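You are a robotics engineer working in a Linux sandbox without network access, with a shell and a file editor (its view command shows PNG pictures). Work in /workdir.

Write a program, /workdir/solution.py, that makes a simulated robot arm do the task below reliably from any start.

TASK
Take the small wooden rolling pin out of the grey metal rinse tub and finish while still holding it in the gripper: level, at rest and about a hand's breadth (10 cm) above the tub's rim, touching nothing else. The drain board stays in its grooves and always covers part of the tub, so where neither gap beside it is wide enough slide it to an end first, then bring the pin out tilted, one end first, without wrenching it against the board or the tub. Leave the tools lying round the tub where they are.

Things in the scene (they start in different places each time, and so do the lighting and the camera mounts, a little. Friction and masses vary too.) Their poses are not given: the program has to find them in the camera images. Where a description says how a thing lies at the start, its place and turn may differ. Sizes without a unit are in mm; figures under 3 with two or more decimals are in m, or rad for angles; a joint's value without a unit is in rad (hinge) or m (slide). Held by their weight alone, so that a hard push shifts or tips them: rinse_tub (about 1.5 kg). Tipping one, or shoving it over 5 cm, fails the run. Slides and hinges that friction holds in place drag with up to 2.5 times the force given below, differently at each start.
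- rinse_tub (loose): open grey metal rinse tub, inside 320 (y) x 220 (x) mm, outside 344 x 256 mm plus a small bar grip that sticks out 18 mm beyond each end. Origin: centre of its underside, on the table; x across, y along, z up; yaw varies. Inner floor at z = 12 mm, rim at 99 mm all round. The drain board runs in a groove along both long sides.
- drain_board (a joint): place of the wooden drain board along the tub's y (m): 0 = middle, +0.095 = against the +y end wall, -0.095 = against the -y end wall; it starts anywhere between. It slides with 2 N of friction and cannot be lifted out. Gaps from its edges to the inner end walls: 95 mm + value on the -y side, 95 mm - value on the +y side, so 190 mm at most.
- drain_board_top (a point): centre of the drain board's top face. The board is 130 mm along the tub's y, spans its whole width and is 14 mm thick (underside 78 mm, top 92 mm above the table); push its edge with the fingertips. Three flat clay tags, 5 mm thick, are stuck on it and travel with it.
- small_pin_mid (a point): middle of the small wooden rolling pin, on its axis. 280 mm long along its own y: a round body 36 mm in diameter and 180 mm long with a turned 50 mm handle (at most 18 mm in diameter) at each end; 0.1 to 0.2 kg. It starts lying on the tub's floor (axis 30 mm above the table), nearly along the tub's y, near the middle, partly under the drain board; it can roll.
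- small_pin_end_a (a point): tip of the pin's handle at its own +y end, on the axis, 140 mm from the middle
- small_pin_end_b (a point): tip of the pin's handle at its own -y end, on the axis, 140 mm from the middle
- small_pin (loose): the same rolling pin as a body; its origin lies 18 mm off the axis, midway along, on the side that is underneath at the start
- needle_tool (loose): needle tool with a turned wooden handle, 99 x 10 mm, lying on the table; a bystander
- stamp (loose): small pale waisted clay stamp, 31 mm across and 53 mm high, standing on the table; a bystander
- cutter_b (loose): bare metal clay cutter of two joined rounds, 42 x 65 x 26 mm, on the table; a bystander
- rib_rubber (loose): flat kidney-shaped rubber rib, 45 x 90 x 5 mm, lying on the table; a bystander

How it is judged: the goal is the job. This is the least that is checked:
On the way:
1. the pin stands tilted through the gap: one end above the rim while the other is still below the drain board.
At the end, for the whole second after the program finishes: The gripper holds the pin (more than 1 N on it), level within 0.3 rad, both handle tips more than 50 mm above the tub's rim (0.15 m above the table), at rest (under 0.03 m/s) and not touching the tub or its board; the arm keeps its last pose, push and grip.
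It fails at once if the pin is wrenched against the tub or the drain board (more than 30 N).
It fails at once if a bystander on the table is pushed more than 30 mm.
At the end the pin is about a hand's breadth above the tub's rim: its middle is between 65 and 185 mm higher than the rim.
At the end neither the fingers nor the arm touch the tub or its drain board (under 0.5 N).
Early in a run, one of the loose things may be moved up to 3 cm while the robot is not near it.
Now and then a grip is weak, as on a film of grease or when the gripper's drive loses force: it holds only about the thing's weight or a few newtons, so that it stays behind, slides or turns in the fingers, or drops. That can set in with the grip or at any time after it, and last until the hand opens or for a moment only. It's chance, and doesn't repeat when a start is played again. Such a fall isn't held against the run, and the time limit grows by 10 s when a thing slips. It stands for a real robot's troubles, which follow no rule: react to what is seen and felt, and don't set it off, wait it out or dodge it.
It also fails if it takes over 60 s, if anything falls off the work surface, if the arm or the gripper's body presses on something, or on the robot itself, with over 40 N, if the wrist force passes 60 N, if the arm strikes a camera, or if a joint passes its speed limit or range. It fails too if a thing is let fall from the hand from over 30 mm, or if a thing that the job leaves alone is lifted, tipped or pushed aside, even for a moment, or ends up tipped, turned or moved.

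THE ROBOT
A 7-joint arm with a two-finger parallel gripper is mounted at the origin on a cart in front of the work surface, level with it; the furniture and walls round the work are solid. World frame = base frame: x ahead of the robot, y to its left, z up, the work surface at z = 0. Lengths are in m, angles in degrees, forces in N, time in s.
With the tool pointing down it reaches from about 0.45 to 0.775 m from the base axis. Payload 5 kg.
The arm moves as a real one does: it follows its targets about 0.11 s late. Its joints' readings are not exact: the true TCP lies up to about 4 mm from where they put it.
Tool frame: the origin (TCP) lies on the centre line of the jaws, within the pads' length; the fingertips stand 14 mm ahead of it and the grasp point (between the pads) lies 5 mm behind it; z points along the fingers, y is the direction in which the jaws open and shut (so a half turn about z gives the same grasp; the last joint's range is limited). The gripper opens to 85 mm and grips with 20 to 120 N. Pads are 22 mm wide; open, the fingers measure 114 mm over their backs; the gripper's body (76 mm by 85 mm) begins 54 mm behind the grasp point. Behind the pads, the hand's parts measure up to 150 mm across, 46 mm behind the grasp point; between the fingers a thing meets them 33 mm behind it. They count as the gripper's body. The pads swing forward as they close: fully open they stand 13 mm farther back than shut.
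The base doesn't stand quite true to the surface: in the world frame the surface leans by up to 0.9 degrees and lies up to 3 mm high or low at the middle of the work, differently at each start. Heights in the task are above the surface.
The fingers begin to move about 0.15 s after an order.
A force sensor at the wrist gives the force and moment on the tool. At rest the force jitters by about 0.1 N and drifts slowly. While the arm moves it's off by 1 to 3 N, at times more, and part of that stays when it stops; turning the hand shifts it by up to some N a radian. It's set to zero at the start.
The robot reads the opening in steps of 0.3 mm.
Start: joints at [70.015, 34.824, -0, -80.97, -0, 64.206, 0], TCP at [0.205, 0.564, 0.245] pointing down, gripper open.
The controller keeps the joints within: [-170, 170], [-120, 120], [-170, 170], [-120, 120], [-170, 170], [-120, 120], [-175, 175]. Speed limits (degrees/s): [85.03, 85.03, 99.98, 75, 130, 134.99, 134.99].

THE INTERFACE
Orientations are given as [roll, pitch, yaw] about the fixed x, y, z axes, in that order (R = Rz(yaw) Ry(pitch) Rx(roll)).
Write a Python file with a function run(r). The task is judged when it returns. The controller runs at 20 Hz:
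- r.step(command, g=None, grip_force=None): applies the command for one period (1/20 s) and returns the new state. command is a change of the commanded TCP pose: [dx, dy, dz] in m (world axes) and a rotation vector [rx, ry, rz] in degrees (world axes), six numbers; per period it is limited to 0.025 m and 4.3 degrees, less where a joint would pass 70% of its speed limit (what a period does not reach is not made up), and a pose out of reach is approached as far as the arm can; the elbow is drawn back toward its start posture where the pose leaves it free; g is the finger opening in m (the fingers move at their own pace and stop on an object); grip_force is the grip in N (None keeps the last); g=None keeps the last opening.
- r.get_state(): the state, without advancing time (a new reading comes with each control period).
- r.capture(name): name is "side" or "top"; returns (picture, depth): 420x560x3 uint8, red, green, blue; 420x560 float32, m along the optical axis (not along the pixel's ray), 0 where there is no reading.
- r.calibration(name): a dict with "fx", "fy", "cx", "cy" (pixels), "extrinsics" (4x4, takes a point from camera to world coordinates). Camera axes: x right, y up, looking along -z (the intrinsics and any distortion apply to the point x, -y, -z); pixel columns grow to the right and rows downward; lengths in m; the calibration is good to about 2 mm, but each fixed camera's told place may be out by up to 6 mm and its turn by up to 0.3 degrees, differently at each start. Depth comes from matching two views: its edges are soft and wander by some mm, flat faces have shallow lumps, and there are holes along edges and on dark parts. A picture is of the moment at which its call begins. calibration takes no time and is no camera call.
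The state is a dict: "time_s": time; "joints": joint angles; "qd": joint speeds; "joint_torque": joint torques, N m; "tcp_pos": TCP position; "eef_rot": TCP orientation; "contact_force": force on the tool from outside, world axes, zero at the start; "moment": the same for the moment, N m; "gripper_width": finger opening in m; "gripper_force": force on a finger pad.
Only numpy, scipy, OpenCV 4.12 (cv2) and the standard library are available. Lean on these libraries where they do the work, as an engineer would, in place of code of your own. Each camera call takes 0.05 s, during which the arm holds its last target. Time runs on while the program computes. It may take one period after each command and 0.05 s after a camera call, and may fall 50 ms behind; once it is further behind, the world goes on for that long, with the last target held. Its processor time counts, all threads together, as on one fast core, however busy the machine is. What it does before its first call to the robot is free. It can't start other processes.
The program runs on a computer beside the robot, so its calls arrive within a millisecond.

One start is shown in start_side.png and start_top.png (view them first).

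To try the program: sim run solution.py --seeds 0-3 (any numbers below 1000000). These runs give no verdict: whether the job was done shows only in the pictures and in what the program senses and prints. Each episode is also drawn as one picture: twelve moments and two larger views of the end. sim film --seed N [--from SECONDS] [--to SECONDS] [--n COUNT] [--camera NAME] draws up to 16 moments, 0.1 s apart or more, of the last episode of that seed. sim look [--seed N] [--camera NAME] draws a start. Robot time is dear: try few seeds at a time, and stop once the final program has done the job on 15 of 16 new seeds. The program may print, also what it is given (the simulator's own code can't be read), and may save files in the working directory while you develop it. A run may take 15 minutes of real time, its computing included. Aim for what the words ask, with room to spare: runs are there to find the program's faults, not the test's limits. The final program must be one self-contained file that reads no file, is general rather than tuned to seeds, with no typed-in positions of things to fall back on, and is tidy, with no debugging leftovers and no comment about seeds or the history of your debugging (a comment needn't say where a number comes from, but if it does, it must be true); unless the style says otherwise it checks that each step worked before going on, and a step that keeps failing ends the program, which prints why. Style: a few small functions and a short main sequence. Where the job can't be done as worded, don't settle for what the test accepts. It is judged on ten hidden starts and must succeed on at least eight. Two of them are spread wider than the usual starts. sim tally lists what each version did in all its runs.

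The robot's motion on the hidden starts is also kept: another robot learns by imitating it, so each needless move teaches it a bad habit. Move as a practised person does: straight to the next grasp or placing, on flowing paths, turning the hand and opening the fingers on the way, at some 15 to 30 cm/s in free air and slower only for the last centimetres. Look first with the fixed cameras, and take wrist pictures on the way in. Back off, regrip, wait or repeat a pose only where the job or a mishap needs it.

View /workdir/start_side.png

View /workdir/start_top.png

```bash
cd /workdir; ls -la; sim --help; nproc; python3 -c "import scipy,cv2;print(scipy.__version__)"; python3 -c "import matplotlib"
```

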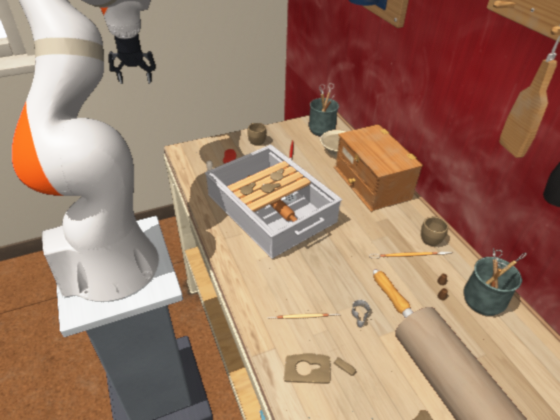

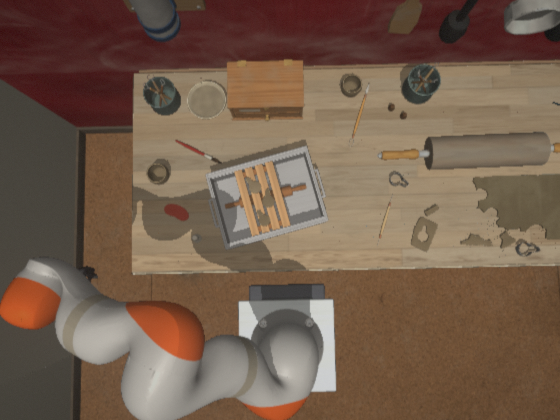

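```text
total 596
drwxr-xr-x  3 agent agent   4096 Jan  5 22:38 .
drwxr-xr-x 23 root  root    4096 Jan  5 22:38 ..
drwxr-xr-x  2 agent agent   4096 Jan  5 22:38 pics
-rw-r--r--  1 agent agent 289825 Jan  1  1970 start_side.png
-rw-r--r--  1 agent agent 306824 Jan  1  1970 start_top.png
usage: sim [-h] {run,look,film,tally} ...

positional arguments:
  {run,look,film,tally}

options:
  -h, --help            show this help message and exit
4
1.16.1
Traceback (most recent call last):
  File "<string>", line 1, in <module>
    import matplotlib
ModuleNotFoundError: No module named 'matplotlib'
```

```bash
cd /workdir; sim run --help; sim film --help; sim look --help; sim tally; mkdir -p data; cat > grab.py <<'E'
import numpy as np, pickle, time
def run(r):
    d={}
    for n in ("top","side"):
        d[n]=(*r.capture(n), r.calibration(n))
    d['top2']=r.capture('top')
    d['s']=r.get_state()
    k=int(d['top'][0].sum())
    pickle.dump(d,open(f'data/g_{k}.pkl','wb'))
    print(k,d['s'],d['top'][2],d['side'][2])
E
time sim run grab.py --seeds 0-5; ls data pics
```

```text
usage: sim run [-h] [--seeds SEEDS] [--film] program

positional arguments:
  program

options:
  -h, --help     show this help message and exit
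  --seeds SEEDS
  --film
usage: sim film [-h] [--seed SEED] [--from START] [--to STOP] [--n N]
                [--camera CAMERA]

options:
  -h, --help       show this help message and exit
  --seed SEED
  --from START
  --to STOP
  --n N
  --camera CAMERA
usage: sim look [-h] [--seed SEED] [--camera CAMERA]

options:
  -h, --help       show this help message and exit
  --seed SEED
  --camera CAMERA
no runs yet
seed 0: ran (1.45 s)
  peaks (forces smoothed over 0.04 s; joint_speed as a share of its limit): {'wrist_N': 0.02, 'joint_speed': 0.0}
  printed:
    64879407 {'time_s': 0.15, 'joints': array([ 7.00177590e+01,  3.48246902e+01, -2.68581402e-04, -8.09686979e+01,
           -2.14456439e-03,  6.42054697e+01,  4.81713747e-04]), 'qd': array([-0.03288915,  0.00449865,  0.0016581 , -0.02049242, -0.00533789,
           -0.05382782, -0.00448602]), 'joint_torque': array([-1.91160751e-01, -5.86055253e+01, -5.08056674e-01,  2.37694451e+01,
           -6.13501508e-01, -3.23302774e-03,  9.14636909e-03]), 'tcp_pos': array([0.20504936, 0.56387646, 0.24532846]), 'eef_rot': array([ 1.79997916e+02, -1.14216384e-03,  7.00179900e+01]), 'contact_force': array([ 0.001583  ,  0.05018686, -0.03449046]), 'moment': array([ 0.00498338,  0.00186704, -0.00059615]), 'gripper_force': 0.0, 'gripper_width': 0.08552599999999999} {'fx': 505.67397469587286, 'fy': 505.67397469587286, 'cx': 284.4618174699292, 'cy': 208.10172097522621, 'extrinsics': array([[ 2.65979598e-03,  9.94307791e-01, -1.06512635e-01,
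             2.94884589e-01],
           [-9.99973495e-01,  1.92270947e-03, -7.02226990e-03,
            -1.84215317e-04],
           [-6.77750482e-03,  1.06528490e-01,  9.94286551e-01,
             1.71862655e+00],
           [ 0.00000000e+00,  0.00000000e+00,  0.00000000e+00,
             1.00000000e+00]])} {'fx': 453.24953903760616, 'fy': 453.24953903760616, 'cx': 269.69312578529315, 'cy': 211.4494823584909, 'extrinsics': array([[ 0.91177479,  0.28175974, -0.29879453,  0.06001603],
           [-0.41006436,  0.58442065, -0.70021406, -0.93204123],
           [-0.02267044,  0.76096252,  0.64839964,  0.93441261],
           [ 0.        ,  0.        ,  0.        ,  1.        ]])}
seed 1: ran (1.45 s)
  peaks (forces smoothed over 0.04 s; joint_speed as a share of its limit): {'wrist_N': 0.03, 'joint_speed': 0.0}
  printed:
    62677946 {'time_s': 0.15, 'joints': array([ 7.00140153e+01,  3.48211962e+01,  3.98012134e-04, -8.09706322e+01,
           -8.63979993e-04,  6.42068923e+01,  2.70242652e-05]), 'qd': array([ 0.01696588, -0.04298571, -0.01686729,  0.00555215,  0.02989695,
            0.04268957,  0.01055943]), 'joint_torque': array([-6.67202877e-01, -5.81647638e+01, -7.76316364e-01,  2.39472704e+01,
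           -6.88030657e-01,  3.37613207e-02,  2.83082482e-02]), 'tcp_pos': array([0.20506937, 0.56385257, 0.24535289]), 'eef_rot': array([ 1.79999449e+02, -1.27925876e-03,  7.00146909e+01]), 'contact_force': array([ 0.0434203 , -0.02498525, -0.00414267]), 'moment': array([-0.00253937, -0.00063687, -0.00323549]), 'gripper_force': 0.0, 'gripper_width': 0.08552599999999999} {'fx': 505.67397469587286, 'fy': 505.67397469587286, 'cx': 284.4618174699292, 'cy': 208.10172097522621, 'extrinsics': array([[-0.01920791,  0.99702012, -0.07471239,  0.3154814 ],
           [-0.9998076 , -0.01885686,  0.00540135,  0.00488004],
           [ 0.00397641,  0.07480176,  0.9971905 ,  1.71312004],
           [ 0.        ,  0.        ,  0.        ,  1.        ]])} {'fx': 453.24953903760616, 'fy': 453.24953903760616, 'cx': 269.69312578529315, 'cy': 211.4494823584909, 'extrinsics': array([[ 0.91894103,  0.28197114, -0.27575289,  0.08935126],
           [-0.39391568,  0.6217366 , -0.6769594 , -0.91842279],
           [-0.01943735,  0.73070916,  0.68241213,  0.9678425 ],
           [ 0.        ,  0.        ,  0.        ,  1.        ]])}
seed 2: ran (1.45 s)
  peaks (forces smoothed over 0.04 s; joint_speed as a share of its limit): {'wrist_N': 0.03, 'joint_speed': 0.0}
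  printed:
    62543318 {'time_s': 0.15, 'joints': array([ 7.00182536e+01,  3.48222825e+01,  2.51556029e-03, -8.09727165e+01,
            6.72692800e-04,  6.42048529e+01,  2.96673220e-03]), 'qd': array([-0.05043628,  0.02979603,  0.02715063,  0.02105342, -0.03763719,
            0.07158139, -0.0421736 ]), 'joint_torque': array([-7.25787264e-02, -5.87104625e+01, -4.77583823e-01,  2.37148538e+01,
           -6.88296239e-01,  6.14327418e-02, -1.29976920e-02]), 'tcp_pos': array([0.20499882, 0.56386894, 0.24532842]), 'eef_rot': array([-1.79997958e+02, -1.47964882e-04,  7.00170592e+01]), 'contact_force': array([-0.04236178, -0.00536292,  0.06158044]), 'moment': array([ 0.00244653, -0.00137093, -0.00403518]), 'gripper_force': 0.0, 'gripper_width': 0.08552599999999999} {'fx': 505.67397469587286, 'fy': 505.67397469587286, 'cx': 284.4618174699292, 'cy': 208.10172097522621, 'extrinsics': array([[-0.02928756,  0.99379739, -0.10727996,  0.27589329],
           [-0.99943982, -0.03085346, -0.01296547, -0.02215701],
           [-0.01619501,  0.10684014,  0.99414431,  1.73903423],
           [ 0.        ,  0.        ,  0.        ,  1.        ]])} {'fx': 453.24953903760616, 'fy': 453.24953903760616, 'cx': 269.69312578529315, 'cy': 211.4494823584909, 'extrinsics': array([[ 0.91881624,  0.26300254, -0.29428962,  0.07992134],
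           [-0.39437791,  0.5823486 , -0.71087001, -0.93417603],
           [-0.01558147,  0.76922024,  0.63879374,  0.94640072],
           [ 0.        ,  0.        ,  0.        ,  1.        ]])}
seed 3: ran (1.45 s)
  peaks (forces smoothed over 0.04 s; joint_speed as a share of its limit): {'wrist_N': 0.03, 'joint_speed': 0.0}
  printed:
    63525315 {'time_s': 0.15, 'joints': array([ 7.00188182e+01,  3.48292692e+01,  1.10549265e-03, -8.09733974e+01,
           -4.54265362e-04,  6.42022488e+01, -3.47676213e-04]), 'qd': array([-0.01926414, -0.00397053,  0.01919635,  0.01980331,  0.0384634 ,
            0.01354278,  0.02014069]), 'joint_torque': array([ 7.24710423e-01, -5.86730507e+01, -9.42058794e-02,  2.37446544e+01,
           -6.04800975e-01, -1.09364205e-02, -4.47105074e-02]), 'tcp_pos': array([0.2050087 , 0.56385845, 0.24525097]), 'eef_rot': array([-1.79999778e+02,  4.91541362e-03,  7.00202711e+01]), 'contact_force': array([ 0.01954406, -0.01944497, -0.02618397]), 'moment': array([-0.00217653,  0.00178581, -0.00197328]), 'gripper_force': 0.0, 'gripper_width': 0.08552599999999999} {'fx': 505.67397469587286, 'fy': 505.67397469587286, 'cx': 284.4618174699292, 'cy': 208.10172097522621, 'extrinsics': array([[-0.01239941,  0.99408705, -0.10787583,  0.26993135],
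           [-0.9998987 , -0.01308078, -0.00561086, -0.01196111],
           [-0.00698878,  0.10779533,  0.99414854,  1.73010268],
           [ 0.        ,  0.        ,  0.        ,  1.        ]])} {'fx': 453.24953903760616, 'fy': 453.24953903760616, 'cx': 269.69312578529315, 'cy': 211.4494823584909, 'extrinsics': array([[ 0.92352327,  0.22352784, -0.31167302,  0.04527466],
           [-0.38189887,  0.61106907, -0.69335982, -0.93081905],
           [ 0.03546852,  0.7593615 ,  0.64970154,  0.9419036 ],
           [ 0.        ,  0.        ,  0.        ,  1.        ]])}
seed 4: ran (1.45 s)
  peaks (forces smoothed over 0.04 s; joint_speed as a share of its limit): {'wrist_N': 0.03, 'joint_speed': 0.0}
  printed:
    64763080 {'time_s': 0.15, 'joints': array([ 7.00154306e+01,  3.48238701e+01,  3.52458180e-03, -8.09661276e+01,
           -2.89563674e-03,  6.42020028e+01, -6.26575261e-04]), 'qd': array([ 0.01393278, -0.00143695,  0.03252853, -0.01256624, -0.01109993,
            0.0800631 , -0.01510766]), 'joint_torque': array([-4.40201233e-01, -5.81940206e+01, -6.70549470e-01,  2.39471583e+01,
           -6.62092990e-01,  1.15996608e-02, -1.78392621e-02]), 'tcp_pos': array([0.20505422, 0.56391674, 0.24535321]), 'eef_rot': array([ 1.79999405e+02, -7.99963626e-03,  7.00202104e+01]), 'contact_force': array([ 0.04341465, -0.0067227 ,  0.06329785]), 'moment': array([-0.0016992 , -0.00150361, -0.00228613]), 'gripper_force': 0.0, 'gripper_width': 0.08552599999999999} {'fx': 505.67397469587286, 'fy': 505.67397469587286, 'cx': 284.4618174699292, 'cy': 208.10172097522621, 'extrinsics': array([[-0.03278228,  0.99452592, -0.09921449,  0.31146616],
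           [-0.99944142, -0.03197477,  0.00971871,  0.00620365],
           [ 0.00649315,  0.09947767,  0.99501861,  1.71226662],
           [ 0.        ,  0.        ,  0.        ,  1.        ]])} {'fx': 453.24953903760616, 'fy': 453.24953903760616, 'cx': 269.69312578529315, 'cy': 211.4494823584909, 'extrinsics': array([[ 0.91880727,  0.25731123, -0.29930607,  0.07490908],
           [-0.39461932,  0.61477697, -0.68287984, -0.91538425],
           [ 0.00829383,  0.74554692,  0.66640153,  0.97193392],
           [ 0.        ,  0.        ,  0.        ,  1.        ]])}
seed 5: ran (1.45 s)
  peaks (forces smoothed over 0.04 s; joint_speed as a share of its limit): {'wrist_N': 0.04, 'joint_speed': 0.0}
  printed:
    61767383 {'time_s': 0.15, 'joints': array([ 7.00167111e+01,  3.48265121e+01, -9.46312651e-04, -8.09699459e+01,
            4.28007161e-03,  6.42070171e+01, -2.46118814e-03]), 'qd': array([ 0.02439431, -0.04187069,  0.00747996,  0.02677208, -0.02428555,
           -0.00304192, -0.000639  ]), 'joint_torque': array([-2.60117715e-01, -5.87262430e+01, -5.94586027e-01,  2.36953141e+01,
           -6.70890597e-01,  3.24883011e-02,  2.79885487e-03]), 'tcp_pos': array([0.20503149, 0.56386022, 0.24530154]), 'eef_rot': array([-1.79996687e+02,  3.47496574e-03,  7.00165331e+01]), 'contact_force': array([-0.06612358, -0.06152211,  0.07334861]), 'moment': array([-0.002588  ,  0.00171712,  0.00309526]), 'gripper_force': 0.0, 'gripper_width': 0.08552599999999999} {'fx': 505.67397469587286, 'fy': 505.67397469587286, 'cx': 284.4618174699292, 'cy': 208.10172097522621, 'extrinsics': array([[-0.01981068,  0.99343082, -0.11270643,  0.27130873],
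           [-0.99973412, -0.02101346, -0.00949369, -0.0205321 ],
           [-0.01179968,  0.11248839,  0.99358298,  1.73705987],
           [ 0.        ,  0.        ,  0.        ,  1.        ]])} {'fx': 453.24953903760616, 'fy': 453.24953903760616, 'cx': 269.69312578529315, 'cy': 211.4494823584909, 'extrinsics': array([[ 0.9283109 ,  0.25356578, -0.27192511,  0.08857136],
           [-0.37120151,  0.5904184 , -0.71666977, -0.94155095],
           [-0.02117334,  0.76623137,  0.64221584,  0.93564494],
           [ 0.        ,  0.        ,  0.        ,  1.        ]])}
6 run
data:
g_61767383.pkl
g_62543318.pkl
g_62677946.pkl
g_63525315.pkl
g_64763080.pkl
g_64879407.pkl

pics:

real	0m15.090s
user	0m0.019s
sys	0m0.008s
```

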